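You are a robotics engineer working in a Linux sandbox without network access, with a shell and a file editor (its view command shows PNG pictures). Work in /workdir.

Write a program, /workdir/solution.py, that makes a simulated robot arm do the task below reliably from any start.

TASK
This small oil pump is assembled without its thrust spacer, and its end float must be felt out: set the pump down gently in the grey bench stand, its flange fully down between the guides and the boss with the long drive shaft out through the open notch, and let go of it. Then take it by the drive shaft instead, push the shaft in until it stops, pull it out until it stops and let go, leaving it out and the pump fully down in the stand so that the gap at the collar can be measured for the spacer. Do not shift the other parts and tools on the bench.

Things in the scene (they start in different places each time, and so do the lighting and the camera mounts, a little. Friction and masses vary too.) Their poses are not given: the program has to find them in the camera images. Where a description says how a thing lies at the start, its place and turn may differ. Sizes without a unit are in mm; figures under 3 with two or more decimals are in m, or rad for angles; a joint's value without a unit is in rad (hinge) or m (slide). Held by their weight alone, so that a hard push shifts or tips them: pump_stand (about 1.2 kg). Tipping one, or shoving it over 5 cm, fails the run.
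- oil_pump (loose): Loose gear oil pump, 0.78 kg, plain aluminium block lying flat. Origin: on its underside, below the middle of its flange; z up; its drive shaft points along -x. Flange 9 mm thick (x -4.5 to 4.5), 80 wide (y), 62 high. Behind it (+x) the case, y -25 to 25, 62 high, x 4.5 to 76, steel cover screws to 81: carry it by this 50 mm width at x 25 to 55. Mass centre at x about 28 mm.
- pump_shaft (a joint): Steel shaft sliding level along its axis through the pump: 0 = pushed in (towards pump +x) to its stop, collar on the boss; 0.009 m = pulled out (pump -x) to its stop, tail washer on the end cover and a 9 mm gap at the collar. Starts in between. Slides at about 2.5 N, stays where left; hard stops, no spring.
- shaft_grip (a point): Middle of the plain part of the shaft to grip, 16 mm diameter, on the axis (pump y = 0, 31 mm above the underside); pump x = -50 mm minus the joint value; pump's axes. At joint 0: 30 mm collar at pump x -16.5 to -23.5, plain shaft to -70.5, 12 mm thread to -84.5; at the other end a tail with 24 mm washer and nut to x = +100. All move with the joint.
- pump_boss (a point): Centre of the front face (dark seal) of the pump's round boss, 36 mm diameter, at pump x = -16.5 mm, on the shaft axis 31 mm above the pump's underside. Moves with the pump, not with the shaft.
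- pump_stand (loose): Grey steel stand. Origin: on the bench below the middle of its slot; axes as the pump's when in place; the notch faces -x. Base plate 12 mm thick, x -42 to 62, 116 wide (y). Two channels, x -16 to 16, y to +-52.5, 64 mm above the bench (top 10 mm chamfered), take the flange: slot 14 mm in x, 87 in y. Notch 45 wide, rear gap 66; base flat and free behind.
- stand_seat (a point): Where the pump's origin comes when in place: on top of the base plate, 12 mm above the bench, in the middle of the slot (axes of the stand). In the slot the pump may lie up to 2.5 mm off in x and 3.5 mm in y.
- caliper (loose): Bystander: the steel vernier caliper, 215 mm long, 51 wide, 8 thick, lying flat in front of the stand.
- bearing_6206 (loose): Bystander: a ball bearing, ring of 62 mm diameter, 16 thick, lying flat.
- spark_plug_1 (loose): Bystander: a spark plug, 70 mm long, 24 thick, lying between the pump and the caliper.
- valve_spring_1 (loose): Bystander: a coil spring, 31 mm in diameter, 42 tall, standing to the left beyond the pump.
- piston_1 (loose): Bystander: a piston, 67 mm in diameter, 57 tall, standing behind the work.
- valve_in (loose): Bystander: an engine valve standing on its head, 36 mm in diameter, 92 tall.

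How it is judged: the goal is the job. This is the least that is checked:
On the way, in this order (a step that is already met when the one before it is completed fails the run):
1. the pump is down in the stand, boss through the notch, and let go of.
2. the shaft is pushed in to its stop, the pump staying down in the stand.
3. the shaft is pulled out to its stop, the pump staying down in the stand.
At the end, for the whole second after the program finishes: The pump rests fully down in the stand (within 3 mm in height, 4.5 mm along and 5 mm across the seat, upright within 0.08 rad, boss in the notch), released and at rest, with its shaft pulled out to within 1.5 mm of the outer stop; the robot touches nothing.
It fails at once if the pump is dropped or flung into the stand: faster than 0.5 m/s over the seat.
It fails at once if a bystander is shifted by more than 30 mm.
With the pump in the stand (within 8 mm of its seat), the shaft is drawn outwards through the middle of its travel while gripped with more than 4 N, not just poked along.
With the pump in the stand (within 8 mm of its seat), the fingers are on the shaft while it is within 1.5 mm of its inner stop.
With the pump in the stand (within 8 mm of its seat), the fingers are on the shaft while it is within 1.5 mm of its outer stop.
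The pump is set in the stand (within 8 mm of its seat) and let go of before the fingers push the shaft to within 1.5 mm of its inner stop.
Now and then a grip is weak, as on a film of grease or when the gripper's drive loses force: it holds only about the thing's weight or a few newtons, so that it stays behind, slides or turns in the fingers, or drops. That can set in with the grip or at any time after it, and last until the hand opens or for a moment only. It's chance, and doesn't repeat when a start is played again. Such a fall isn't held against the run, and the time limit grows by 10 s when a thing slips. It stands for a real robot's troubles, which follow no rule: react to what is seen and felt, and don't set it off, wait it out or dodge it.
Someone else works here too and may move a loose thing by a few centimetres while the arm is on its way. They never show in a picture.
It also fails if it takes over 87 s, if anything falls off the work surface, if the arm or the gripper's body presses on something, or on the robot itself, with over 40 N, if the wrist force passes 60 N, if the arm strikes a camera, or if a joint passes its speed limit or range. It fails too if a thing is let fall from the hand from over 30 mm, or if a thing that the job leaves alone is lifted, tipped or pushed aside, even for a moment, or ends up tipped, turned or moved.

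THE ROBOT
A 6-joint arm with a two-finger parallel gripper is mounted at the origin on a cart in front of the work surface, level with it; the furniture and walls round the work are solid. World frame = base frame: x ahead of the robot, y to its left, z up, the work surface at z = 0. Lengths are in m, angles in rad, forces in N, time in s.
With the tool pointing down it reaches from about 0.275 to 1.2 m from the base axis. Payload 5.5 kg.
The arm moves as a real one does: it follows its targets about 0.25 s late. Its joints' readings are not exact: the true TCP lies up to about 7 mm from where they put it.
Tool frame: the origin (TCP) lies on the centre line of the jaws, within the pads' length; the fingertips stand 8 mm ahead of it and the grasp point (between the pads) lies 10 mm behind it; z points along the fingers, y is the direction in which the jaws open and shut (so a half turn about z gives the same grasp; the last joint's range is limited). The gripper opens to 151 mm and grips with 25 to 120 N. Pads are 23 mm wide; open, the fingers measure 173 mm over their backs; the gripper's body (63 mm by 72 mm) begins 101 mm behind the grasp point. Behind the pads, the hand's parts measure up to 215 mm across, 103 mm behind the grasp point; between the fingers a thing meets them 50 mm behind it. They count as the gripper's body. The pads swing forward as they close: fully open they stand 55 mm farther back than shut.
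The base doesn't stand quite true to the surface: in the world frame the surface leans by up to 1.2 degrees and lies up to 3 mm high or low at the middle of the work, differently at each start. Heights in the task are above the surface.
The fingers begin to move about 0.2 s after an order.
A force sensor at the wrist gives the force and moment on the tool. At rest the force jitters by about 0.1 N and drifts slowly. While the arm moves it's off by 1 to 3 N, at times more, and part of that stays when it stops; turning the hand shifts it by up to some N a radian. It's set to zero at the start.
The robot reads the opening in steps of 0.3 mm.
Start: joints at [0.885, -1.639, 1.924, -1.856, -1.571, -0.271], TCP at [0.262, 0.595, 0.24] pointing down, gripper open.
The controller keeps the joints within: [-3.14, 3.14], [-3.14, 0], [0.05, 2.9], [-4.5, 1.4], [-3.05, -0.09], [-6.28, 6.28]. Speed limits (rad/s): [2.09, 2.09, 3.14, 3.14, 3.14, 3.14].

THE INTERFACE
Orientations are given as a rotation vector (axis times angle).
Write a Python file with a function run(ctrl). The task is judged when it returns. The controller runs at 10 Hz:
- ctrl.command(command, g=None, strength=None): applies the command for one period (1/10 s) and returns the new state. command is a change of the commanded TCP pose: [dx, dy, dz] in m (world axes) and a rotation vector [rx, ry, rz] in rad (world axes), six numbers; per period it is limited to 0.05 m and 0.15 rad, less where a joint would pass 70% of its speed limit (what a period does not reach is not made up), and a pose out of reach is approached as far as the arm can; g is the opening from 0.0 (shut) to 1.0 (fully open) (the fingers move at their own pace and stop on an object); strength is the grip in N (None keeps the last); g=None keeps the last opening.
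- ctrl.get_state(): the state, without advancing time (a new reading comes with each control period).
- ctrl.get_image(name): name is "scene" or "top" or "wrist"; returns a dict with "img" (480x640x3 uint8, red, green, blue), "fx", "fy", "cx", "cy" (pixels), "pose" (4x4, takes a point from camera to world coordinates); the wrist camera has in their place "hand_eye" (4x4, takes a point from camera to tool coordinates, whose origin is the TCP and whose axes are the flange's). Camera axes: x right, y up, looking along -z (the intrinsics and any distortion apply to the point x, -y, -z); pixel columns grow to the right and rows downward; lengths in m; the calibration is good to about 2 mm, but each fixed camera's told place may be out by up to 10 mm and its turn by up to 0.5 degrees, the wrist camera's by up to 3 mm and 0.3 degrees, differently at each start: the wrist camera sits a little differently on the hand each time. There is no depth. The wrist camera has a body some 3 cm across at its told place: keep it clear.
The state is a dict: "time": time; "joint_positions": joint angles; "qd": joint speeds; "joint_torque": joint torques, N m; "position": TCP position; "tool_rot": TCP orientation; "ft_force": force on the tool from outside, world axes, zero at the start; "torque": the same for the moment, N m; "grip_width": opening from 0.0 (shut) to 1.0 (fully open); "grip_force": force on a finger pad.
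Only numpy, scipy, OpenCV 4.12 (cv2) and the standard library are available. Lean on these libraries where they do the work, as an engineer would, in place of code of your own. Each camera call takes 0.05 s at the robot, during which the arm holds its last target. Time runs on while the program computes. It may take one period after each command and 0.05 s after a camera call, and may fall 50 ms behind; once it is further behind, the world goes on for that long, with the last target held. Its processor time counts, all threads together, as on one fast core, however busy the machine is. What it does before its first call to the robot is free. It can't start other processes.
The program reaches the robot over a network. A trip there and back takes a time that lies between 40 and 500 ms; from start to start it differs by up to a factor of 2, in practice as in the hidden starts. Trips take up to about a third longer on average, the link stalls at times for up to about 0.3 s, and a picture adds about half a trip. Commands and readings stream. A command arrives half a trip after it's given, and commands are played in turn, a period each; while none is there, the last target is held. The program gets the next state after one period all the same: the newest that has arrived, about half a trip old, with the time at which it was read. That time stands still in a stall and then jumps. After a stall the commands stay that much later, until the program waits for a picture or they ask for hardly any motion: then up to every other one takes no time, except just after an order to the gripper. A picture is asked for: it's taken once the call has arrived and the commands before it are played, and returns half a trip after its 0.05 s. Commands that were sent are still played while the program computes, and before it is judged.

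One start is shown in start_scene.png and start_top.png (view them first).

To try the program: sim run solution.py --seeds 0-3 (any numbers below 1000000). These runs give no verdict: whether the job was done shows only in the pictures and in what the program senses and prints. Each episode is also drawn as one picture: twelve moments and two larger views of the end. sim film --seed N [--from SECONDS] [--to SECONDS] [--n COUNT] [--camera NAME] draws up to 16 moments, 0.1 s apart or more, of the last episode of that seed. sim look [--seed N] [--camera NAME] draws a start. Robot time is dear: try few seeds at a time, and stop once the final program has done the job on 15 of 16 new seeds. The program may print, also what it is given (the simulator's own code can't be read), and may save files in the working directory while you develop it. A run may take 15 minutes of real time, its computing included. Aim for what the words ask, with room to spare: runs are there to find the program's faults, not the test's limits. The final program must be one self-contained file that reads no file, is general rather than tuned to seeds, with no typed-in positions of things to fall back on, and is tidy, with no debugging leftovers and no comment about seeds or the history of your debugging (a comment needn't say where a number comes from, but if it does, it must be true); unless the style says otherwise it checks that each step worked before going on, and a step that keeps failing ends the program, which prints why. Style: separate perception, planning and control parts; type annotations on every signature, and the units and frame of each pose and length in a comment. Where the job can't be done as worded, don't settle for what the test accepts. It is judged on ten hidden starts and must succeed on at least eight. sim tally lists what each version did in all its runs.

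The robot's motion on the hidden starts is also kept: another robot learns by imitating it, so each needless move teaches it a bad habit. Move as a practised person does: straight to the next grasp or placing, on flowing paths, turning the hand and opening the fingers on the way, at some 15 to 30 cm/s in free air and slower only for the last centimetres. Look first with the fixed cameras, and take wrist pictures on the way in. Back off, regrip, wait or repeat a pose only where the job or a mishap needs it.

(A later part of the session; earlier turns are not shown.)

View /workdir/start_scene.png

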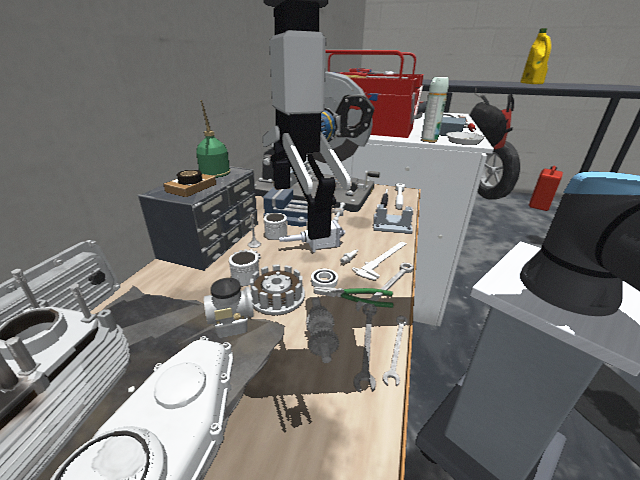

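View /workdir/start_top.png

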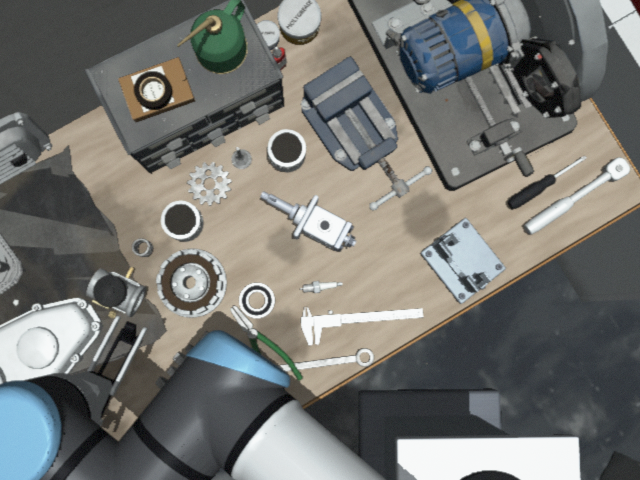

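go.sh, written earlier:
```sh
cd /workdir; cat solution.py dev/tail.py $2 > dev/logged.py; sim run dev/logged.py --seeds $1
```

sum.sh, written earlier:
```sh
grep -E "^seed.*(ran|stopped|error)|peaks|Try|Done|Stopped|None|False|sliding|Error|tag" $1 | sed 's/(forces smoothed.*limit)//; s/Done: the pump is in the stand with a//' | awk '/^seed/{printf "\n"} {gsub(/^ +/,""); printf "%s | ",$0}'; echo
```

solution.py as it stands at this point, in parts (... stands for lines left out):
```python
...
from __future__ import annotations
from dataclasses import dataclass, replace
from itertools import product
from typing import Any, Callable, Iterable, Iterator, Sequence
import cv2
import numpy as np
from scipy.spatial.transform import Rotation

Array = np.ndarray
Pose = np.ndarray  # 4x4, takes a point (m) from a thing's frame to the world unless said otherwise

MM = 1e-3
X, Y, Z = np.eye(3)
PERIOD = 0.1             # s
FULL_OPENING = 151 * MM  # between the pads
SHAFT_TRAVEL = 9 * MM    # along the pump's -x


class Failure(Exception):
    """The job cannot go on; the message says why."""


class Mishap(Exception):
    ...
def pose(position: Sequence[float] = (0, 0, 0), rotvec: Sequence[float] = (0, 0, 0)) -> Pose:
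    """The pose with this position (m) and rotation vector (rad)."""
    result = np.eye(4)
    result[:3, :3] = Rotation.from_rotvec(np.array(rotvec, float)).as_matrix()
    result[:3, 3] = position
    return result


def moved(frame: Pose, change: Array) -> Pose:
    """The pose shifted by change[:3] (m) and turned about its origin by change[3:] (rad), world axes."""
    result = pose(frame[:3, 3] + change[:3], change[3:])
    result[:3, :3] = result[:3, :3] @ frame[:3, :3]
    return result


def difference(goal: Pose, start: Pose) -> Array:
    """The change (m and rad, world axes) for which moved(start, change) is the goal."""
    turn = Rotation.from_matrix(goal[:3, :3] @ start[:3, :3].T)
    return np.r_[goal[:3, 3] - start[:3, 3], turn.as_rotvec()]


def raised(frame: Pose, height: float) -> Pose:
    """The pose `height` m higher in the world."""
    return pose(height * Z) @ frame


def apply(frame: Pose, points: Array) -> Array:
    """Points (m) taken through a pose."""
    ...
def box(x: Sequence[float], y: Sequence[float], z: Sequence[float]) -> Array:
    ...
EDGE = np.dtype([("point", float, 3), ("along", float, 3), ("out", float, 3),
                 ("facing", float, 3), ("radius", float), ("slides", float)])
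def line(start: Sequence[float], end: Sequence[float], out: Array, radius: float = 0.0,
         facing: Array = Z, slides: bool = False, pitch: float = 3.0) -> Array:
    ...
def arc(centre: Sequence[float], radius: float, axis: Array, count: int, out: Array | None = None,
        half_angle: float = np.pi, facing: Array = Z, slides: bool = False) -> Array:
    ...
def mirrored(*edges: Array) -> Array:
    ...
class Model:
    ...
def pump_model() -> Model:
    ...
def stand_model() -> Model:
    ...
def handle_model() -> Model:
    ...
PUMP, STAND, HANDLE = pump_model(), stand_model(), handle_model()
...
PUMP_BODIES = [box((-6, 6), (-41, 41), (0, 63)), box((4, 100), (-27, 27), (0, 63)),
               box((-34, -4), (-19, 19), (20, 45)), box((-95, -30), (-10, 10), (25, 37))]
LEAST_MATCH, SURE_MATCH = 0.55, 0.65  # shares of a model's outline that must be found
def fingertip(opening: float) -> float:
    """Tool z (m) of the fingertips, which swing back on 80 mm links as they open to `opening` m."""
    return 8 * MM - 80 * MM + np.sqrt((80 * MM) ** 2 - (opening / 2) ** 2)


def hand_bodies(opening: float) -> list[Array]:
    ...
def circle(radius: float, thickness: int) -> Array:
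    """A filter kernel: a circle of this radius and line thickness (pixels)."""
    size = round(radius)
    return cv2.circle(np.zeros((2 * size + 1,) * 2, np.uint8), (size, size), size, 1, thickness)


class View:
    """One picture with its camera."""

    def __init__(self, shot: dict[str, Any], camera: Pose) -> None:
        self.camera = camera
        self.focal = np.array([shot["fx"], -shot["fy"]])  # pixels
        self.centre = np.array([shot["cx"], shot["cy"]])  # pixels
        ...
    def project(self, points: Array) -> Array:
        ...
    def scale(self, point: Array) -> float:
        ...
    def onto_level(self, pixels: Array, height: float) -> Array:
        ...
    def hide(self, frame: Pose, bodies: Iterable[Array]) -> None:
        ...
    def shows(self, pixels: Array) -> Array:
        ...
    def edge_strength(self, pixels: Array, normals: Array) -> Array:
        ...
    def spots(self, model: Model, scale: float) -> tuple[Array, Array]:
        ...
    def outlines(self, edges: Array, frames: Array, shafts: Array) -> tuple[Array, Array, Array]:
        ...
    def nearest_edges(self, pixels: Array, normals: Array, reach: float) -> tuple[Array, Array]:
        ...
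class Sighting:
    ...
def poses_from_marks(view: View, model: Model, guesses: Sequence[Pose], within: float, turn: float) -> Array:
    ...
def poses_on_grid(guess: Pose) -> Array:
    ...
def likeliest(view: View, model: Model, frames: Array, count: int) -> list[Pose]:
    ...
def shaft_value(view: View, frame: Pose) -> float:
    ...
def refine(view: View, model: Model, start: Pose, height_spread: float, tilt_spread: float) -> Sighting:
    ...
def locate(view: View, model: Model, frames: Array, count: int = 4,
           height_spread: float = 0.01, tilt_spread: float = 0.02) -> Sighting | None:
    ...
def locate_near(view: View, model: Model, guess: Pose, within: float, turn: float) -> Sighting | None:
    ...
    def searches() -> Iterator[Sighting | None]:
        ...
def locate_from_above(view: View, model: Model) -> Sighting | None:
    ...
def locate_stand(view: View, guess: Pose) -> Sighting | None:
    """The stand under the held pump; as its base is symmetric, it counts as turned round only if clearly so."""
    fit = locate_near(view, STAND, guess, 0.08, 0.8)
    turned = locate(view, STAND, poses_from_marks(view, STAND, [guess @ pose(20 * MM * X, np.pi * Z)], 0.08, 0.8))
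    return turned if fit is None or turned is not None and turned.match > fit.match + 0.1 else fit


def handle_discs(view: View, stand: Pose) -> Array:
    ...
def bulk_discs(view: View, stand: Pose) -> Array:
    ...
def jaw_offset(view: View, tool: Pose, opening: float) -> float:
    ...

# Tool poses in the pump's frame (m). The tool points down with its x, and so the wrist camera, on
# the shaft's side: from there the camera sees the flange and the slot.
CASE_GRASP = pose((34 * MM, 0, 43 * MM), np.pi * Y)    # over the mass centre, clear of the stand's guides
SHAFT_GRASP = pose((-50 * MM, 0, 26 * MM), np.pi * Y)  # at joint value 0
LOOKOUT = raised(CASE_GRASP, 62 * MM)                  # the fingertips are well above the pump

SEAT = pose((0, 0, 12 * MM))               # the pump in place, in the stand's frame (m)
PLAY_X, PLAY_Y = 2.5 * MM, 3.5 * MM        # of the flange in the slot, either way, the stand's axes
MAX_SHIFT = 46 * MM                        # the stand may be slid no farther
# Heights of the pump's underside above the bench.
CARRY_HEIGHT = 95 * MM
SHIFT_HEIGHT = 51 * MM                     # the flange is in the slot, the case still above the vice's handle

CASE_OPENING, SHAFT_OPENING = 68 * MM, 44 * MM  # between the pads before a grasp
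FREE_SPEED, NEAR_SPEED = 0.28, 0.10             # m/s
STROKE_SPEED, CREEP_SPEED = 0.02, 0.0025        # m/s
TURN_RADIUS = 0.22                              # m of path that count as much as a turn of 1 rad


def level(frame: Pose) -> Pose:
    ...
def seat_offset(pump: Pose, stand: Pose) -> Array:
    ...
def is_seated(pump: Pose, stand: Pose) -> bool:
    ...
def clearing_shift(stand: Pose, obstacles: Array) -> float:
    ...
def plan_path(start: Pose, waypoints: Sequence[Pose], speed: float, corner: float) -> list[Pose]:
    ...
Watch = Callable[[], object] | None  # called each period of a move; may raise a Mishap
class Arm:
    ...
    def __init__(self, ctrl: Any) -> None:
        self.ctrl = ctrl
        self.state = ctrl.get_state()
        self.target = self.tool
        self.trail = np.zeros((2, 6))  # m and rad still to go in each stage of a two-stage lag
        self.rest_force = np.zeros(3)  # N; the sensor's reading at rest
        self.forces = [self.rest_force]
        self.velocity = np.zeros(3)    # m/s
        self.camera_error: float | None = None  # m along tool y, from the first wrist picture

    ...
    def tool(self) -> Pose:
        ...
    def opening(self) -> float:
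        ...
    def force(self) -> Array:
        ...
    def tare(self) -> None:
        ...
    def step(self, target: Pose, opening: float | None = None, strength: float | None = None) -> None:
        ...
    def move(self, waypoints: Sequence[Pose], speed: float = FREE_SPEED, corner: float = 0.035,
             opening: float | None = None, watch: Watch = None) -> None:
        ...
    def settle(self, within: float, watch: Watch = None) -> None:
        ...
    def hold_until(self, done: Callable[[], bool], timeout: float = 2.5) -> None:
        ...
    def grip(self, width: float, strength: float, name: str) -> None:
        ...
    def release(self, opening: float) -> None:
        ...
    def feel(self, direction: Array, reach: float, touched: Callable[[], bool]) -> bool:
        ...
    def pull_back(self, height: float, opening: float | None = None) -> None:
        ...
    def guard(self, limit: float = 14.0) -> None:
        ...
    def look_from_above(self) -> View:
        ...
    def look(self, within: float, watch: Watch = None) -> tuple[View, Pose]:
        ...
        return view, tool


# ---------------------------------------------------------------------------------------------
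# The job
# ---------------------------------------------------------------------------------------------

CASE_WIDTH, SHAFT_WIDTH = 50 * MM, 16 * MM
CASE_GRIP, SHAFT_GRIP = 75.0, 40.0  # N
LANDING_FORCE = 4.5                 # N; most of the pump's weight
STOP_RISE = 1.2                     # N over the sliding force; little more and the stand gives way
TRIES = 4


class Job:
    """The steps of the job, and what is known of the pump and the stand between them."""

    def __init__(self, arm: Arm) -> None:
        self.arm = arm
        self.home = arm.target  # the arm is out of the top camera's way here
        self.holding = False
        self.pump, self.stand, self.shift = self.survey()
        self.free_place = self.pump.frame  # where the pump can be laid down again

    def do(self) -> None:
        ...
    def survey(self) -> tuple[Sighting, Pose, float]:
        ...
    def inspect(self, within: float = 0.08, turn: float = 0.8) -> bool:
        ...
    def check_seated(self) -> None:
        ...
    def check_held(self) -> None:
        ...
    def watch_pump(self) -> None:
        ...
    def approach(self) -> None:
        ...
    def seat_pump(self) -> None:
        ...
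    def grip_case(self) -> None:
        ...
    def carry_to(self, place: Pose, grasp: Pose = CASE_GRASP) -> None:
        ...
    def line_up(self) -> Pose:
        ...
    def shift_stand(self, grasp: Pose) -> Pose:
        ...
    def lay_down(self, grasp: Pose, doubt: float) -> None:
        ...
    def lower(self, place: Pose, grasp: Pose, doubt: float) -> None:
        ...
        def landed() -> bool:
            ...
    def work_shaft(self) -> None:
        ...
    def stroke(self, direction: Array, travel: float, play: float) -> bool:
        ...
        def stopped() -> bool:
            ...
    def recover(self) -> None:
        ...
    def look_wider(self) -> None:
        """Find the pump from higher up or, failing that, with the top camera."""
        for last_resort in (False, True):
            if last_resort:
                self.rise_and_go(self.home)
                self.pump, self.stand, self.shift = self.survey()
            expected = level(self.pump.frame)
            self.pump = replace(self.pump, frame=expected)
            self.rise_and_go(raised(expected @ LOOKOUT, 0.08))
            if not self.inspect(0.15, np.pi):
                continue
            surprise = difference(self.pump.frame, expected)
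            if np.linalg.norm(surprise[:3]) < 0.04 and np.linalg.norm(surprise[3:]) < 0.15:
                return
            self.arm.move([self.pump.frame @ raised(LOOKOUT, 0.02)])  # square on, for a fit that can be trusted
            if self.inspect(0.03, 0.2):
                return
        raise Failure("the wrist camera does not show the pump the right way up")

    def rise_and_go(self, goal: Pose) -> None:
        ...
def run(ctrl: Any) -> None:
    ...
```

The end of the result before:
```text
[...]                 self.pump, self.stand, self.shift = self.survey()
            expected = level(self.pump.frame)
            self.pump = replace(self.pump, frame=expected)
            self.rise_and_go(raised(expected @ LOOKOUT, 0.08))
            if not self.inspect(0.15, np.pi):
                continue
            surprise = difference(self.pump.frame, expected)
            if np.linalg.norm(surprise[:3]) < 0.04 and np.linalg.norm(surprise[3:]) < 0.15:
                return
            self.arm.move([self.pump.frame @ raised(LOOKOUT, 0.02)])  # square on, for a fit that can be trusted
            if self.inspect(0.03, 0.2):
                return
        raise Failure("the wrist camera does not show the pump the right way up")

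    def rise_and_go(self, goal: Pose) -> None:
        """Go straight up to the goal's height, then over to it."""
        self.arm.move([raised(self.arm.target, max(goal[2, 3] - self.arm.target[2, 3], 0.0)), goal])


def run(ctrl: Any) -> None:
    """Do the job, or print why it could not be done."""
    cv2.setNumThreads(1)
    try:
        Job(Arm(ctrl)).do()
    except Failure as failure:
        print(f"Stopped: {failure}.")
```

```bash
cd /workdir && python3 - <<'E'
s=open('solution.py').read()
def rep(a,b):
    global s
    assert s.count(a)==1,a
    s=s.replace(a,b)
rep('which swing back on 80 mm links as they open to `opening` m."""','which swing back along an arc as they open to `opening` m."""')
rep("# N; most of the pump's weight","# N; about half the pump's weight")
rep("CASE_OPENING, SHAFT_OPENING = 68 * MM, 44 * MM  # between the pads before a grasp","CASE_OPENING, SHAFT_OPENING = 64 * MM, 44 * MM  # m between the pads before a grasp")
rep("""# Heights of the pump's underside above the bench.
CARRY_HEIGHT = 95 * MM
SHIFT_HEIGHT = 51 * MM                     # the flange is in the slot, the case still above the vice's handle
""","""
# Heights (m) of the pump's underside above the bench.
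CARRY_HEIGHT = 95 * MM  # the pump passes over the stand's guides
SHIFT_HEIGHT = 51 * MM  # the flange is in the slot, the case still above the vice's handle
""")
rep("""SEAT = pose((0, 0, 12 * MM))               # the pump in place, in the stand's frame (m)
PLAY_X, PLAY_Y = 2.5 * MM, 3.5 * MM        # of the flange in the slot, either way, the stand's axes
MAX_SHIFT = 46 * MM                        # the stand may be slid no farther
""","""SEAT = pose((0, 0, 12 * MM))         # the pump in place, in the stand's frame (m)
PLAY_X, PLAY_Y = 2.5 * MM, 3.5 * MM  # m of play of the flange in the slot, either way, the stand's axes
MAX_SHIFT = 46 * MM                  # m along the stand's y; it may be slid no farther
""")
rep("FULL_OPENING = 151 * MM  # between the pads","FULL_OPENING = 151 * MM  # m between the pads")
rep("SHAFT_TRAVEL = 9 * MM    # along the pump's -x","SHAFT_TRAVEL = 9 * MM    # m along the pump's -x")
rep("CASE_WIDTH, SHAFT_WIDTH = 50 * MM, 16 * MM\nCASE_GRIP, SHAFT_GRIP = 75.0, 40.0  # N\nLANDING_FORCE = 4.5                 # N; about half the pump's weight\nSTOP_RISE = 1.2                     # N over",
    "CASE_WIDTH, SHAFT_WIDTH = 50 * MM, 16 * MM  # m along the pump's y\nCASE_GRIP, SHAFT_GRIP = 75.0, 40.0          # N\nLANDING_FORCE = 4.5                         # N; about half the pump's weight\nSTOP_RISE = 1.2                             # N over")
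rep("        self.home = arm.target  # the arm is out of the top camera's way here","        self.home = arm.target  # tool pose at which the arm is out of the top camera's way")
rep("        self.pump, self.stand, self.shift = self.survey()\n        self.free_place = self.pump.frame  # where the pump can be laid down again",
    "        self.pump, self.stand, self.shift = self.survey()  # world poses; m along the stand's y\n        self.free_place = self.pump.frame  # world pose at which the pump can be laid down again")
rep("        self.target = self.tool\n","        self.target = self.tool        # the commanded tool pose\n")
rep("    frame: Pose\n    shaft: float  # the shaft's","    frame: Pose   # the thing in the world (m)\n    shaft: float  # the shaft's")
rep('"""One picture with its camera."""','"""One picture, and its camera\'s pose in the world (m)."""')
rep("""    turned = locate(view, STAND, poses_from_marks(view, STAND, [guess @ pose(20 * MM * X, np.pi * Z)], 0.08, 0.8))
""","""    turned_guess = guess @ pose(20 * MM * X, np.pi * Z)
    turned = locate(view, STAND, poses_from_marks(view, STAND, [turned_guess], 0.08, 0.8))
""")
open('solution.py','w').write(s)
E
awk 'length>118{print FILENAME": "FNR": "length}' solution.py
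python3 - <<'E'
import ast
t=ast.parse(open('/workdir/solution.py').read())
for n in ast.walk(t):
    if isinstance(n,ast.FunctionDef):
        if n.returns is None or any(a.annotation is None and a.arg!='self' for a in n.args.args+([n.args.vararg] if n.args.vararg else [])): print('unannotated',n.name)
import re,collections
src=open('/workdir/solution.py').read()
names=[n.name for n in ast.walk(t) if isinstance(n,(ast.FunctionDef,ast.ClassDef))]+[x.id for n in t.body if isinstance(n,ast.Assign) for x in ast.walk(n) if isinstance(x,ast.Name) and isinstance(x.ctx,ast.Store)]+[a.asname or a.name for n in t.body if isinstance(n,(ast.Import,ast.ImportFrom)) for a in n.names]
for n in set(names):
    if len(re.findall(r'\b'+n+r'\b',src))<2: print('unused',n)
E
md5sum solution.py; sim run solution.py --seeds 200-203
```

```text
unused annotations
unused run
385b1cee8ba3235526ce8cb5f59f076e  solution.py
seed 200: ran (26.98 s, 0.58 s of it while the program computed)
  peaks (forces smoothed over 0.04 s; joint_speed as a share of its limit): {'wrist_N': 14.61, 'joint_speed': 0.43}
  printed:
    Done: the pump is in the stand with a gap of 9.4 mm at the collar.
seed 201: stopped at 11.86 s: the force at the wrist passed 60 N (11.86 s, 0.4 s of it while the program computed)
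  peaks (forces smoothed over 0.04 s; joint_speed as a share of its limit): {'wrist_N': 70.13, 'joint_speed': 0.41}
seed 202: ran (25.15 s, 0.6 s of it while the program computed)
  peaks (forces smoothed over 0.04 s; joint_speed as a share of its limit): {'wrist_N': 13.48, 'joint_speed': 0.39}
  printed:
    Done: the pump is in the stand with a gap of 9.0 mm at the collar.
seed 203: ran (33.66 s, 0.68 s of it while the program computed)
  peaks (forces smoothed over 0.04 s; joint_speed as a share of its limit): {'wrist_N': 13.04, 'joint_speed': 0.42}; upsets: ['oil_pump was moved 23 mm at 3.1 s']
  printed:
    Try 1: the pump slipped out of the fingers.
    Done: the pump is in the stand with a gap of 9.3 mm at the collar.
seed 200 drawn, picture: /workdir/pics/film_63_200.png
seed 201 drawn, picture: /workdir/pics/film_63_201.png
seed 202 drawn, picture: /workdir/pics/film_63_202.png
seed 203 drawn, picture: /workdir/pics/film_63_203.png
4 run
```

View /workdir/pics/film_63_201.png

```bash
cd /workdir && sim film --seed 201 --from 9.6 --to 11.9 --n 12 --camera wrist; sim look --seed 201 --camera top; cat dev/go.sh; cat dev/replay.py; ls dev; sim film --help
```

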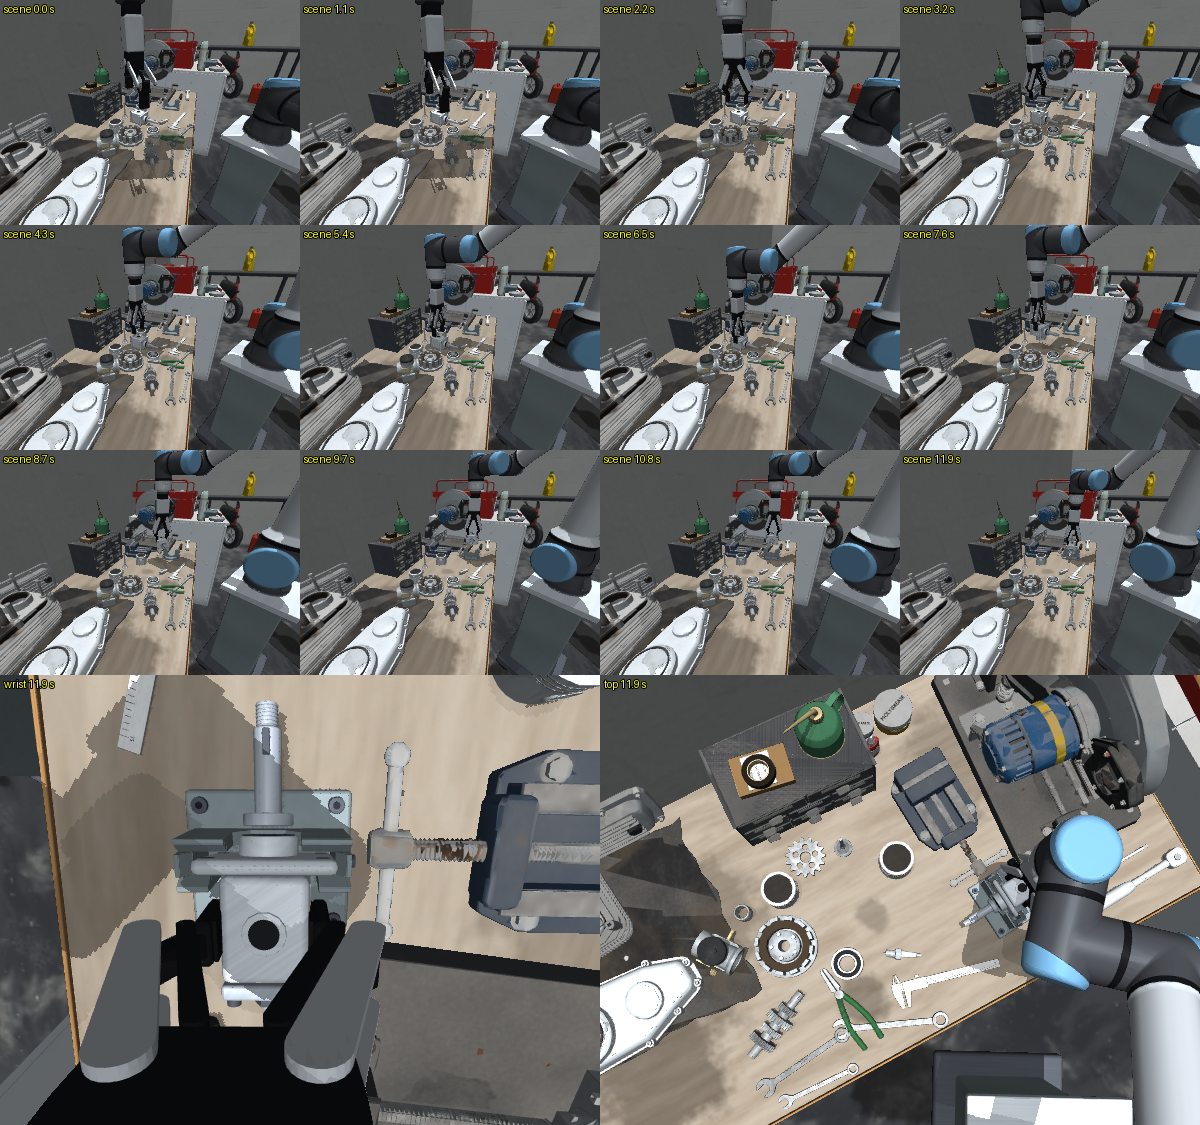

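```text
picture: /workdir/pics/part_3_201.png
picture: /workdir/pics/look_123.png
cd /workdir; cat solution.py dev/tail.py $2 > dev/logged.py; sim run dev/logged.py --seeds $1
import sys; sys.path.insert(0,'dev')
from t2 import *
rng=np.random.default_rng(0); n=0; T=[]
for fn in glob.glob('data/run_*.pkl'):
    d=pickle.load(open(fn,'rb')); seen=set()
    for i,isp,cam,clear,fit in d['fits']:
        if d['pics'][i][0]!='wrist' or (i,isp) in seen or not fit or fit[2]<.65: continue
        seen.add((i,isp)); v=View(d['pics'][i][1],cam); v.clear=clear; M=PUMP if isp else STAND
        g=level(fit[0])@pose(rng.uniform(-1,1,3)*[.03,.03,.008],(0,0,rng.uniform(-.05,.05))); n+=1
        t=time.time()
        for nm,r in (('near',locate_near(v,M,g,.08,.8)),('grid',locate(v,M,poses_on_grid(g)))):
            if r is None or np.linalg.norm((r.frame-fit[0])[:2,3])>.001: print(fn,i,isp,nm,show(r),np.round(fit[0][:3,3]*1e3,1),round(fit[2],2))
        T.append(time.time()-t)
print(n,np.mean(T))
go.sh
inj.py
inj2.py
lag.py
log.py
logged.py
meas.py
mode
perc.py
pics.py
probe.py
probe2.py
replay.py
shape.py
shape2.py
shape3.py
sum.sh
t1.py
t2.py
t3.py
t4.py
t5.py
t6.py
t7.py
t8.py
tail.py
two.py
usage: sim film [-h] [--seed SEED] [--from START] [--to STOP] [--n N]
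                [--camera CAMERA]

options:
  -h, --help       show this help message and exit
  --seed SEED
  --from START
  --to STOP
  --n N
  --camera CAMERA
```

View /workdir/pics/part_3_201.png

View /workdir/pics/look_123.png

```bash
cd /workdir && cat dev/tail.py dev/log.py dev/pics.py dev/t2.py dev/sum.sh
```

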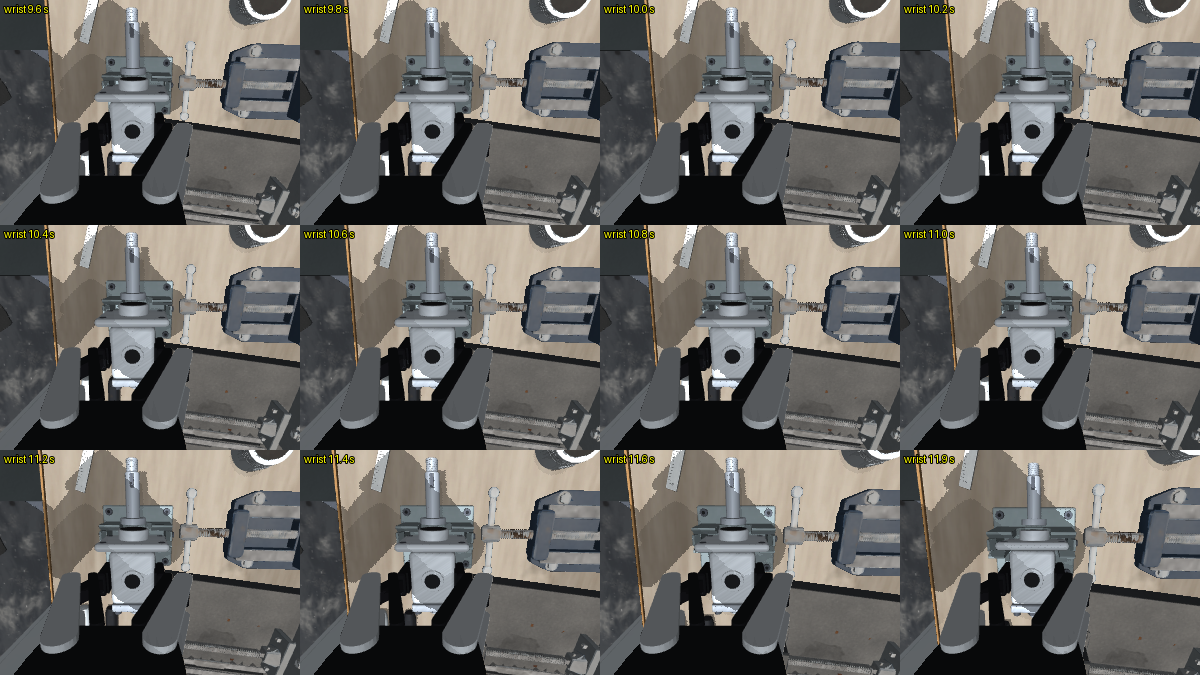

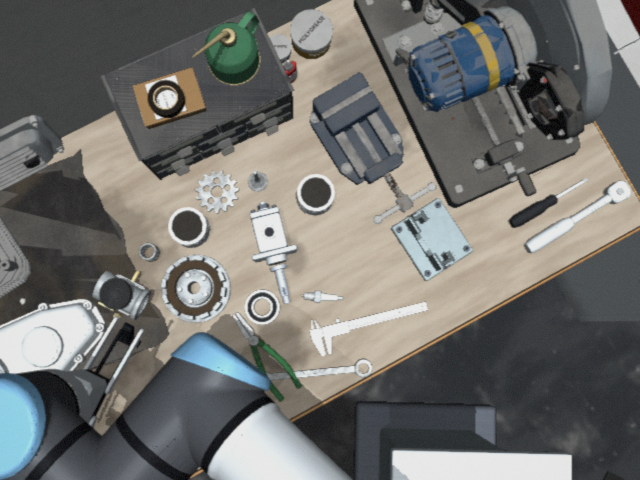

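```text

# ---- development logging ----
import pickle, os, sys
class Rec:
    def __init__(s,c): s.c=c; s.log=[]; s.pics=[]
    def get_state(s): return s.c.get_state()
    def command(s,a,g=None,st=None):
        r=s.c.command(a,g,st); f=sys._getframe(); names=[]
        while f: names.append(f.f_code.co_name); f=f.f_back
        s.log.append((r,np.array(a),g,names[2:4])); return r
    def get_image(s,n):
        r=s.c.get_image(n); s.pics.append((n,r,s.c.get_state())); return r
def _show(s): return 'None' if s is None else f'{np.round(s.frame[:3,3]*1e3,1).tolist()} yaw {np.degrees(np.arctan2(s.frame[1,0],s.frame[0,0])):.2f} n {np.round(np.degrees(s.frame[:2,2]),2)} j {s.shaft*1e3:.2f} m {s.match:.2f}'
_run=run; _locate=locate; _se=is_seated; _feel=Arm.feel
def run(ctrl):
    global locate, is_seated
    r=Rec(ctrl); fits=[]
    def locate(view,model,*a,**k):
        x=_locate(view,model,*a,**k); fits.append((len(r.pics)-1,model is PUMP,view.camera,view.clear.copy(),None if x is None else (x.frame,x.shaft,x.match)))
        print(f"{ctrl.get_state()['time']:.1f}",'pump ' if model is PUMP else 'stand' if model is STAND else 'handle',_show(x)) if x is not None or model is not HANDLE else 0; return x
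    def is_seated(p,s):
        e=difference(np.linalg.inv(s@SEAT)@p,pose())
        if np.linalg.norm(e[:3])<.05: print('   seat err',np.round(e[:3]*1e3,1),np.round(np.degrees(e[3:]),2))
        return _se(p,s)
    def feel(s,d,reach,t):
        p=s.target[:3,3]@d; x=_feel(s,d,reach,t); print('   feel',x,'crept %.1f at %.1f F %.1f'%((s.target[:3,3]@d-p)*1e3,(s.state['position']@d-p)*1e3,-s.force@d)); return x
    Arm.feel=feel
    try: _run(r)
    finally:
        tag='%d'%(abs(r.pics[0][1]['pose'][0][3])*1e7%100000); print('tag',tag)
        pickle.dump(dict(log=r.log,pics=r.pics,fits=fits),open(f'/workdir/data/run_{tag}.pkl','wb'))
import pickle,sys,numpy as np
from scipy.spatial.transform import Rotation as R
d=pickle.load(open(f'/workdir/data/run_{sys.argv[1]}.pkl','rb')); a,b=float(sys.argv[2]),float(sys.argv[3])
p0=None
for s,c,g,n in d['log']:
    if a<=s['time']<=b:
        if p0 is None: p0=s['position']; y=R.from_rotvec(s['tool_rot']).as_matrix(); y=R.from_euler('z',np.arctan2(-y[1,0],-y[0,0])).as_matrix()
        print(f"{s['time']:.2f} {n[0][:6]:6} cmd",np.round(c[:3]@y*1e3,1),'pos',np.round((s['position']-p0)@y*1e3,1),'F',np.round(s['ft_force']@y,1),'w %.1f %.0f'%(s['grip_width']*151,s['grip_force']))
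import sys; sys.path.insert(0,'dev')
from t2 import *
out=[]
for a in sys.argv[1:]:
    tag,i=a.split(':'); i=int(i); d=pickle.load(open(f'data/run_{tag}.pkl','rb'))
    sh=d['pics'][i][1]; F=[f for f in d['fits'] if f[0]==i]
    k=3; img=cv2.resize(np.ascontiguousarray(sh['img'][10:330,170:410,::-1]),None,fx=k,fy=k,interpolation=cv2.INTER_CUBIC)
    for isp in (True,False):
        G=[f for f in F if f[1]==isp and f[4]]
        if not G: continue
        f=max(G,key=lambda f:f[4][2]); v=View(sh,f[2]); v.clear=f[3]
        p,n,u=(x[0] for x in v.outlines((PUMP if isp else STAND).edges,f[4][0][None],np.array([f[4][1]]))); o,st=v.nearest_edges(p,n,2.)
        for q,oo,ss in zip(p[u],o[u],st[u]): cv2.circle(img,tuple(np.round((q-[170,10]+.5)*k-.5).astype(int).tolist()),1,((0,255,0) if isp else (255,255,0)) if abs(oo)<1 and ss>.04 else (0,0,255),-1)
    out.append(img)
n=3
while len(out)%n: out.append(out[0]*0)
cv2.imwrite('m.png',np.vstack([np.hstack(out[i:i+n]) for i in range(0,len(out),n)]))
import sys; sys.path.insert(0,'.')
from solution import *
import pickle,time,glob
cv2.setNumThreads(1)
def draw(img,view,model,s,k=4,half=130):
    p,n,u=(a[0] for a in view.outlines(model.edges,s.frame[None],np.array([s.shaft])))
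    o,st=view.nearest_edges(p,n,2.0)
    c=np.clip(p.mean(0).astype(int),half,[640-half,480-half]); 
    a=cv2.resize(np.ascontiguousarray(img[c[1]-half:c[1]+half,c[0]-half:c[0]+half,::-1]),None,fx=k,fy=k,interpolation=cv2.INTER_CUBIC)
    for q,oo,ss in zip(p[u],o[u],st[u]):
        cv2.circle(a,tuple(np.round((q-c+half+.5)*k-.5).astype(int).tolist()),2,(0,255,0) if abs(oo)<1 and ss>.04 else (0,0,255),-1)
    return a
def show(s): return 'None' if s is None else f'{np.round(s.frame[:3,3]*1e3,1)} yaw {np.degrees(np.arctan2(s.frame[1,0],s.frame[0,0])):.2f} n {np.round(np.degrees(s.frame[:2,2]),2)} j {s.shaft*1e3:.2f} m {s.match:.2f}'
if __name__=='__main__':
  import solution
  d=pickle.load(open('data/p2.pkl','rb')); out=[]
  for i in list(range(1,7))+list(range(9,33)):
    sh=dict(d['top']); sh['img']=cv2.imread(f'pics/look_{i}.png')[...,::-1]; t=time.time(); v=View(sh,np.array(sh['pose']))
    r=[locate_from_above(v,M) for M in (PUMP,STAND)]; t=time.time()-t
    alt=[[round(refine(v,M,f,.0005,.002).match,2) for f in candidates(v,M,[pose((.5,.3,0))],1,np.pi)[:6]] for M in (PUMP,STAND)]
    print(i,round(t,2),show(r[0]),'|',show(r[1]),np.array(alt).tolist())
    a=sh['img'][100:370,180:560,::-1].copy()
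    for M,s in zip((PUMP,STAND),r):
      if s:
        for q in v.outlines(M.edges,s.frame[None],np.array([s.shaft]))[0][0]: a[min(269,int(q[1]+.5)-100),min(379,int(q[0]+.5)-180)]=(0,0,255)
    out.append(a)
  cv2.imwrite('m.png',np.vstack([np.hstack(out[i:i+6]) for i in range(0,30,6)]))
  out=[]
  for i in (3,7):
    im,s=d['pics'][i]; T=pose(s['position'],s['tool_rot']); v=View(im,T@np.array(im['hand_eye'])); v.hide(T,hand_bodies(s['grip_width']*.151))
    if i==7:
      h=locate_pump(v,T@np.linalg.inv(CASE_GRASP),.03,.1); print(show(h),np.linalg.inv(h.frame)@T); v.hide(h.frame,PUMP_BODIES); print(show(locate(v,STAND,[pose((.45,.07,0),(0,0,-.9))],.07,.5)))
    a=im['img'][...,::-1].copy(); a[...,2][v.clear==0]=160; out.append(a)
  cv2.imwrite('m2.png',np.hstack(out))
grep -E "^seed.*(ran|stopped|error)|peaks|Try|Done|Stopped|None|False|sliding|Error|tag" $1 | sed 's/(forces smoothed.*limit)//; s/Done: the pump is in the stand with a//' | awk '/^seed/{printf "\n"} {gsub(/^ +/,""); printf "%s | ",$0}'; echo
```

```bash
cd /workdir && bash dev/go.sh 201; cat dev/t8.py; ls -t data | head -3
```

```text
seed 201: stopped at 17.81 s: the force at the wrist passed 60 N (17.81 s, 0.39 s of it while the program computed)
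  peaks (forces smoothed over 0.04 s; joint_speed as a share of its limit): {'wrist_N': 60.62, 'joint_speed': 0.41}
  printed:
    0.3 pump  [490.0, 383.8, -28.0] yaw 15.64 n [ 0.   -0.01] j 6.25 m 0.90
    0.4 stand [522.8, 104.3, -39.4] yaw -56.10 n [-0.01  0.02] j 4.50 m 0.83
    4.5 pump  [492.1, 379.1, 0.7] yaw 15.41 n [-0.65 -1.17] j 5.55 m 0.90
    Try 1: the pump slipped out of the fingers.
    9.7 pump  [491.4, 379.0, -2.8] yaw 15.03 n [-0.13 -1.05] j 5.78 m 0.94
    16.0 pump  [521.8, 103.0, 96.5] yaw -56.06 n [-0.06  0.95] j 5.77 m 0.77
    16.1 stand [523.8, 102.4, -3.3] yaw -56.29 n [-0.65 -0.7 ] j 4.50 m 0.93
    16.2 stand [535.0, 85.7, -3.2] yaw 123.75 n [-0.56 -1.08] j 4.50 m 0.73
    tag 75400
seed 201 drawn, picture: /workdir/pics/film_64_201.png
1 run
import sys,os; sys.path.insert(0,'dev')
from t2 import *
d=pickle.load(open('data/p2.pkl','rb')); out=[]
fs=sorted(glob.glob('pics/look_*.png'),key=lambda f:int(f[10:-4])); fs=fs[:6]+fs[8:]
for seed,f in enumerate(fs):
    sh=dict(d['top']); sh['img']=cv2.imread(f)[...,::-1]; v=View(sh,np.array(sh['pose']))
    s=locate(v,PUMP,poses_from_marks(v,PUMP,[pose((.5,.3,0))],1,np.pi),4,.05,.002)
    g=np.stack(np.meshgrid(np.arange(-50,120),np.arange(100,-100,-1)),-1)*1e-3; g=np.dstack([g,np.full(g.shape[:2],.05)])
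    a=cv2.remap(np.ascontiguousarray(sh['img'][...,::-1]),np.float32(v.project(apply(s.frame,g))),None,cv2.INTER_LINEAR)
    cv2.rectangle(a,(72,48),(96,152),(0,0,255)); cv2.putText(a,str(seed),(2,14),0,.5,(0,255,0),2); out.append(a)
cv2.imwrite('m.png',np.vstack([np.hstack(out[i:i+15]) for i in range(0,120,15)]))
run_75400.pkl
run_20047.pkl
run_87271.pkl
```

```bash
cd /workdir && python3 dev/log.py 75400 15.5 18; cat > dev/t9.py <<'E'
import sys; sys.path.insert(0,'dev')
from t2 import *
d=pickle.load(open('data/run_75400.pkl','rb'))
sh=d['pics'][0][1]; v=View(sh,np.array(sh['pose'])); s=locate_from_above(v,STAND).frame
D=np.r_[handle_discs(v,s),bulk_discs(v,s)]; print(s[:3,3],v.camera[:3,3],len(D),clearing_shift(s,D))
def rect(img,v,s,z,k=4):
    g=np.dstack(np.meshgrid(np.arange(-60,180,1/k),np.arange(130,-110,-1/k),z))*MM
    return cv2.remap(np.ascontiguousarray(img[...,::-1]),np.float32(v.project(apply(s,g))),None,cv2.INTER_CUBIC)
P=lambda x,y:(int((x+60)*4),int((130-y)*4))
a=rect(sh['img'],v,s,0)
for x,y,r in D*1e3: cv2.circle(a,P(x,y),2,(0,0,255),-1)
f=[f for f in d['fits'] if not f[1] and f[4] and f[0]>0][0]; w=View(d['pics'][f[0]][1],f[2]); b=rect(d['pics'][f[0]][1]['img'],w,f[4][0],30)
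for im in (a,b):
    cv2.rectangle(im,P(4,25),P(82,-25),(0,255,0)); cv2.rectangle(im,P(81,12),P(101,-12),(0,255,0))
cv2.imwrite('m.png',np.hstack([a,b]))
E
python3 dev/t9.py
```

View /workdir/m.png

```text
16.27 move   cmd [ 0.1 -0.  -1. ] pos [0. 0. 0.] F [-0.4  0.5 -8.7] w 48.1 79
16.34 move   cmd [ 0.3 -0.1 -2.8] pos [-0. -0.  0.] F [-0.5  0.6 -8.7] w 48.1 79
16.48 move   cmd [ 0.4 -0.1 -4.6] pos [-0. -0. -0.] F [-0.4  0.6 -8.6] w 48.1 79
16.57 move   cmd [ 0.6 -0.2 -6.5] pos [ 0.  0. -0.] F [-0.5  0.7 -8.5] w 48.1 79
16.60 move   cmd [ 0.5 -0.1 -8.6] pos [ 0.  0. -0.] F [-0.6  0.7 -8.4] w 48.1 79
16.75 move   cmd [ 0.   0.1 -9.4] pos [ 0.1  0.  -0.9] F [-0.6  1.  -8.4] w 48.1 79
16.87 move   cmd [-0.   0.2 -9.5] pos [ 0.4 -0.  -3.4] F [-0.3  0.3 -7.8] w 48.1 79
16.97 move   cmd [-0.   0.2 -9.5] pos [ 0.8 -0.1 -7.1] F [ 0.4  0.7 -8. ] w 48.1 79
17.06 move   cmd [-0.   0.2 -9.5] pos [  1.2  -0.2 -12.1] F [ 0.5  0.6 -8. ] w 48.1 79
17.18 move   cmd [-0.   0.1 -8.8] pos [  1.6  -0.3 -20.5] F [-0.4  0.2 -8.2] w 48.1 79
17.27 move   cmd [-0.   0.1 -6.9] pos [  1.8  -0.3 -28.1] F [-1.  -0.4 -8.7] w 48.1 79
17.37 move   cmd [-0.   0.1 -4.9] pos [  1.9  -0.2 -36.9] F [-0.5  0.3 -8.1] w 48.1 79
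17.44 move   cmd [-0.   0.  -2.9] pos [  2.   -0.1 -43.8] F [-1.7 -0.5 -8.6] w 48.1 79
17.57 move   cmd [-0.  0. -1.] pos [  1.9   0.1 -55.3] F [-0.9  0.8 -9.3] w 48.1 79
17.66 feel   cmd [-0.   0.  -0.2] pos [  1.9   0.1 -63.2] F [-0.1  0.2 -8.6] w 48.1 79
[0.51823047 0.11012157 0.        ] [0.35754008 0.3140799  1.38569229] 0 0.0
```

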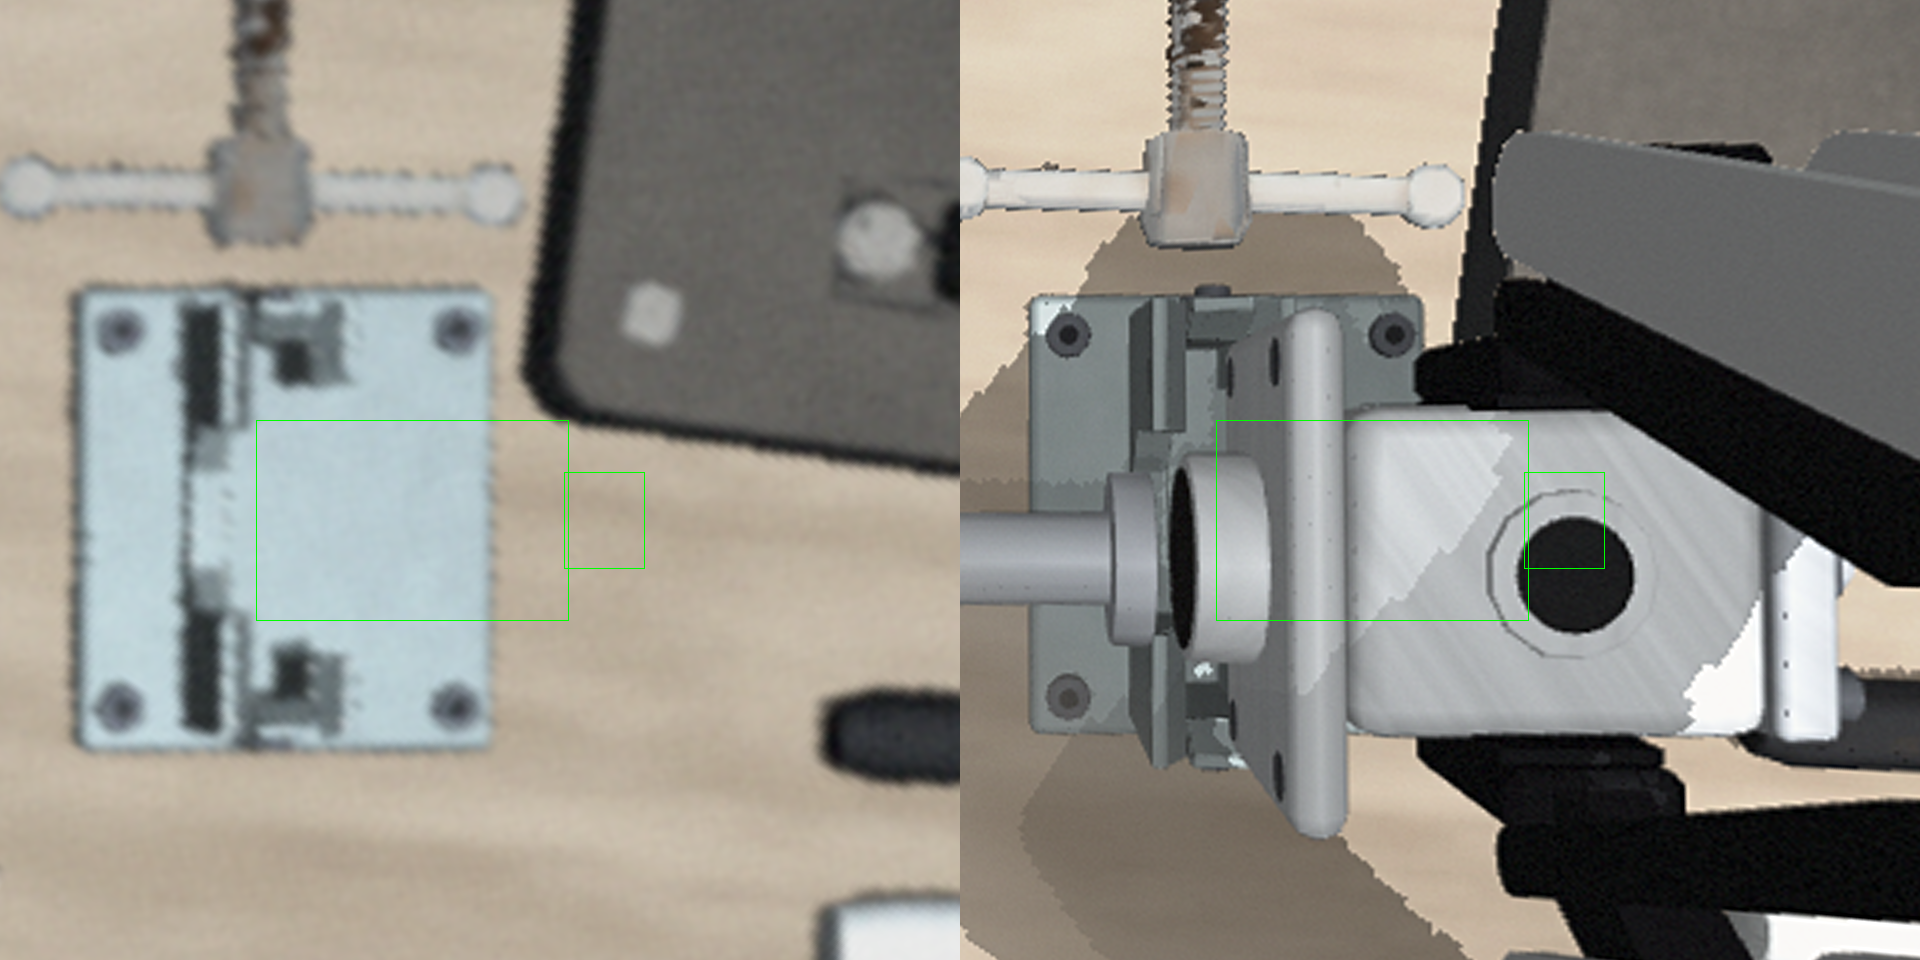

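```bash
cd /workdir && mkdir -p tops && python3 - <<'E'
import glob,shutil
fs=sorted(glob.glob('pics/look_*.png'),key=lambda f:int(f[10:-4])); print(len(fs)); fs=fs[:6]+fs[8:]
for s,f in enumerate(fs[:120]): shutil.copy(f,f'tops/{s}.png')
shutil.copy('pics/look_123.png','tops/201.png')
E
time (for s in $(seq 300 419); do f=$(sim look --seed $s --camera top | sed 's/picture: //'); cp $f tops/$s.png; done); ls tops | wc -l; cat dev/t7.py
```

```text
123
241
import sys,os; sys.path.insert(0,'dev')
from t2 import *
from scipy.optimize import least_squares
d=pickle.load(open('data/p2.pkl','rb'))
def V(i):
    im,s=d['pics'][i]; return View(im,pose(s['position'],s['tool_rot'])@np.array(im['hand_eye']))
px=lambda x,y,k,top:((x-760*k+.5)/4-.5+450,(y+.5)/4-.5+top)
Vs=[V(0),V(1),V(7)]; B=[]
for pts in (((222,173),(1116,200),(1828,149)),((157,742),(1024,855),(1747,795)),((195,473),(1078,549),(1793,488))):
    P=[px(*p,k,t) for k,(p,t) in enumerate(zip(pts,(110,110,80)))]
    r=least_squares(lambda X:np.concatenate([v.project(X)-p for v,p in zip(Vs,P)]),[.55,.1,.04]); B.append(r.x); dep=-((r.x-Vs[1].camera[:3,3])@Vs[1].camera[:3,2]); print(r.x*1e3,np.abs(r.fun).max(),'mm/4px',dep/427.6/4*1e3)
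print(np.linalg.norm(B[0]-B[1]))
t=View(d['top'],np.array(d['top']['pose']))
for z in (.03,.04,.05):
  a=t.onto_level(np.array([(260+(1816-1011)*1.246/7.5-.4,170+238*1.246/7.5-.4),(260+(2150-1011)*1.246/7.5-.4,170+22*1.246/7.5-.4)]),z); print(a*1e3,np.linalg.norm(a[0]-a[1]))

real	5m44.334s
user	0m3.980s
sys	0m1.155s
```

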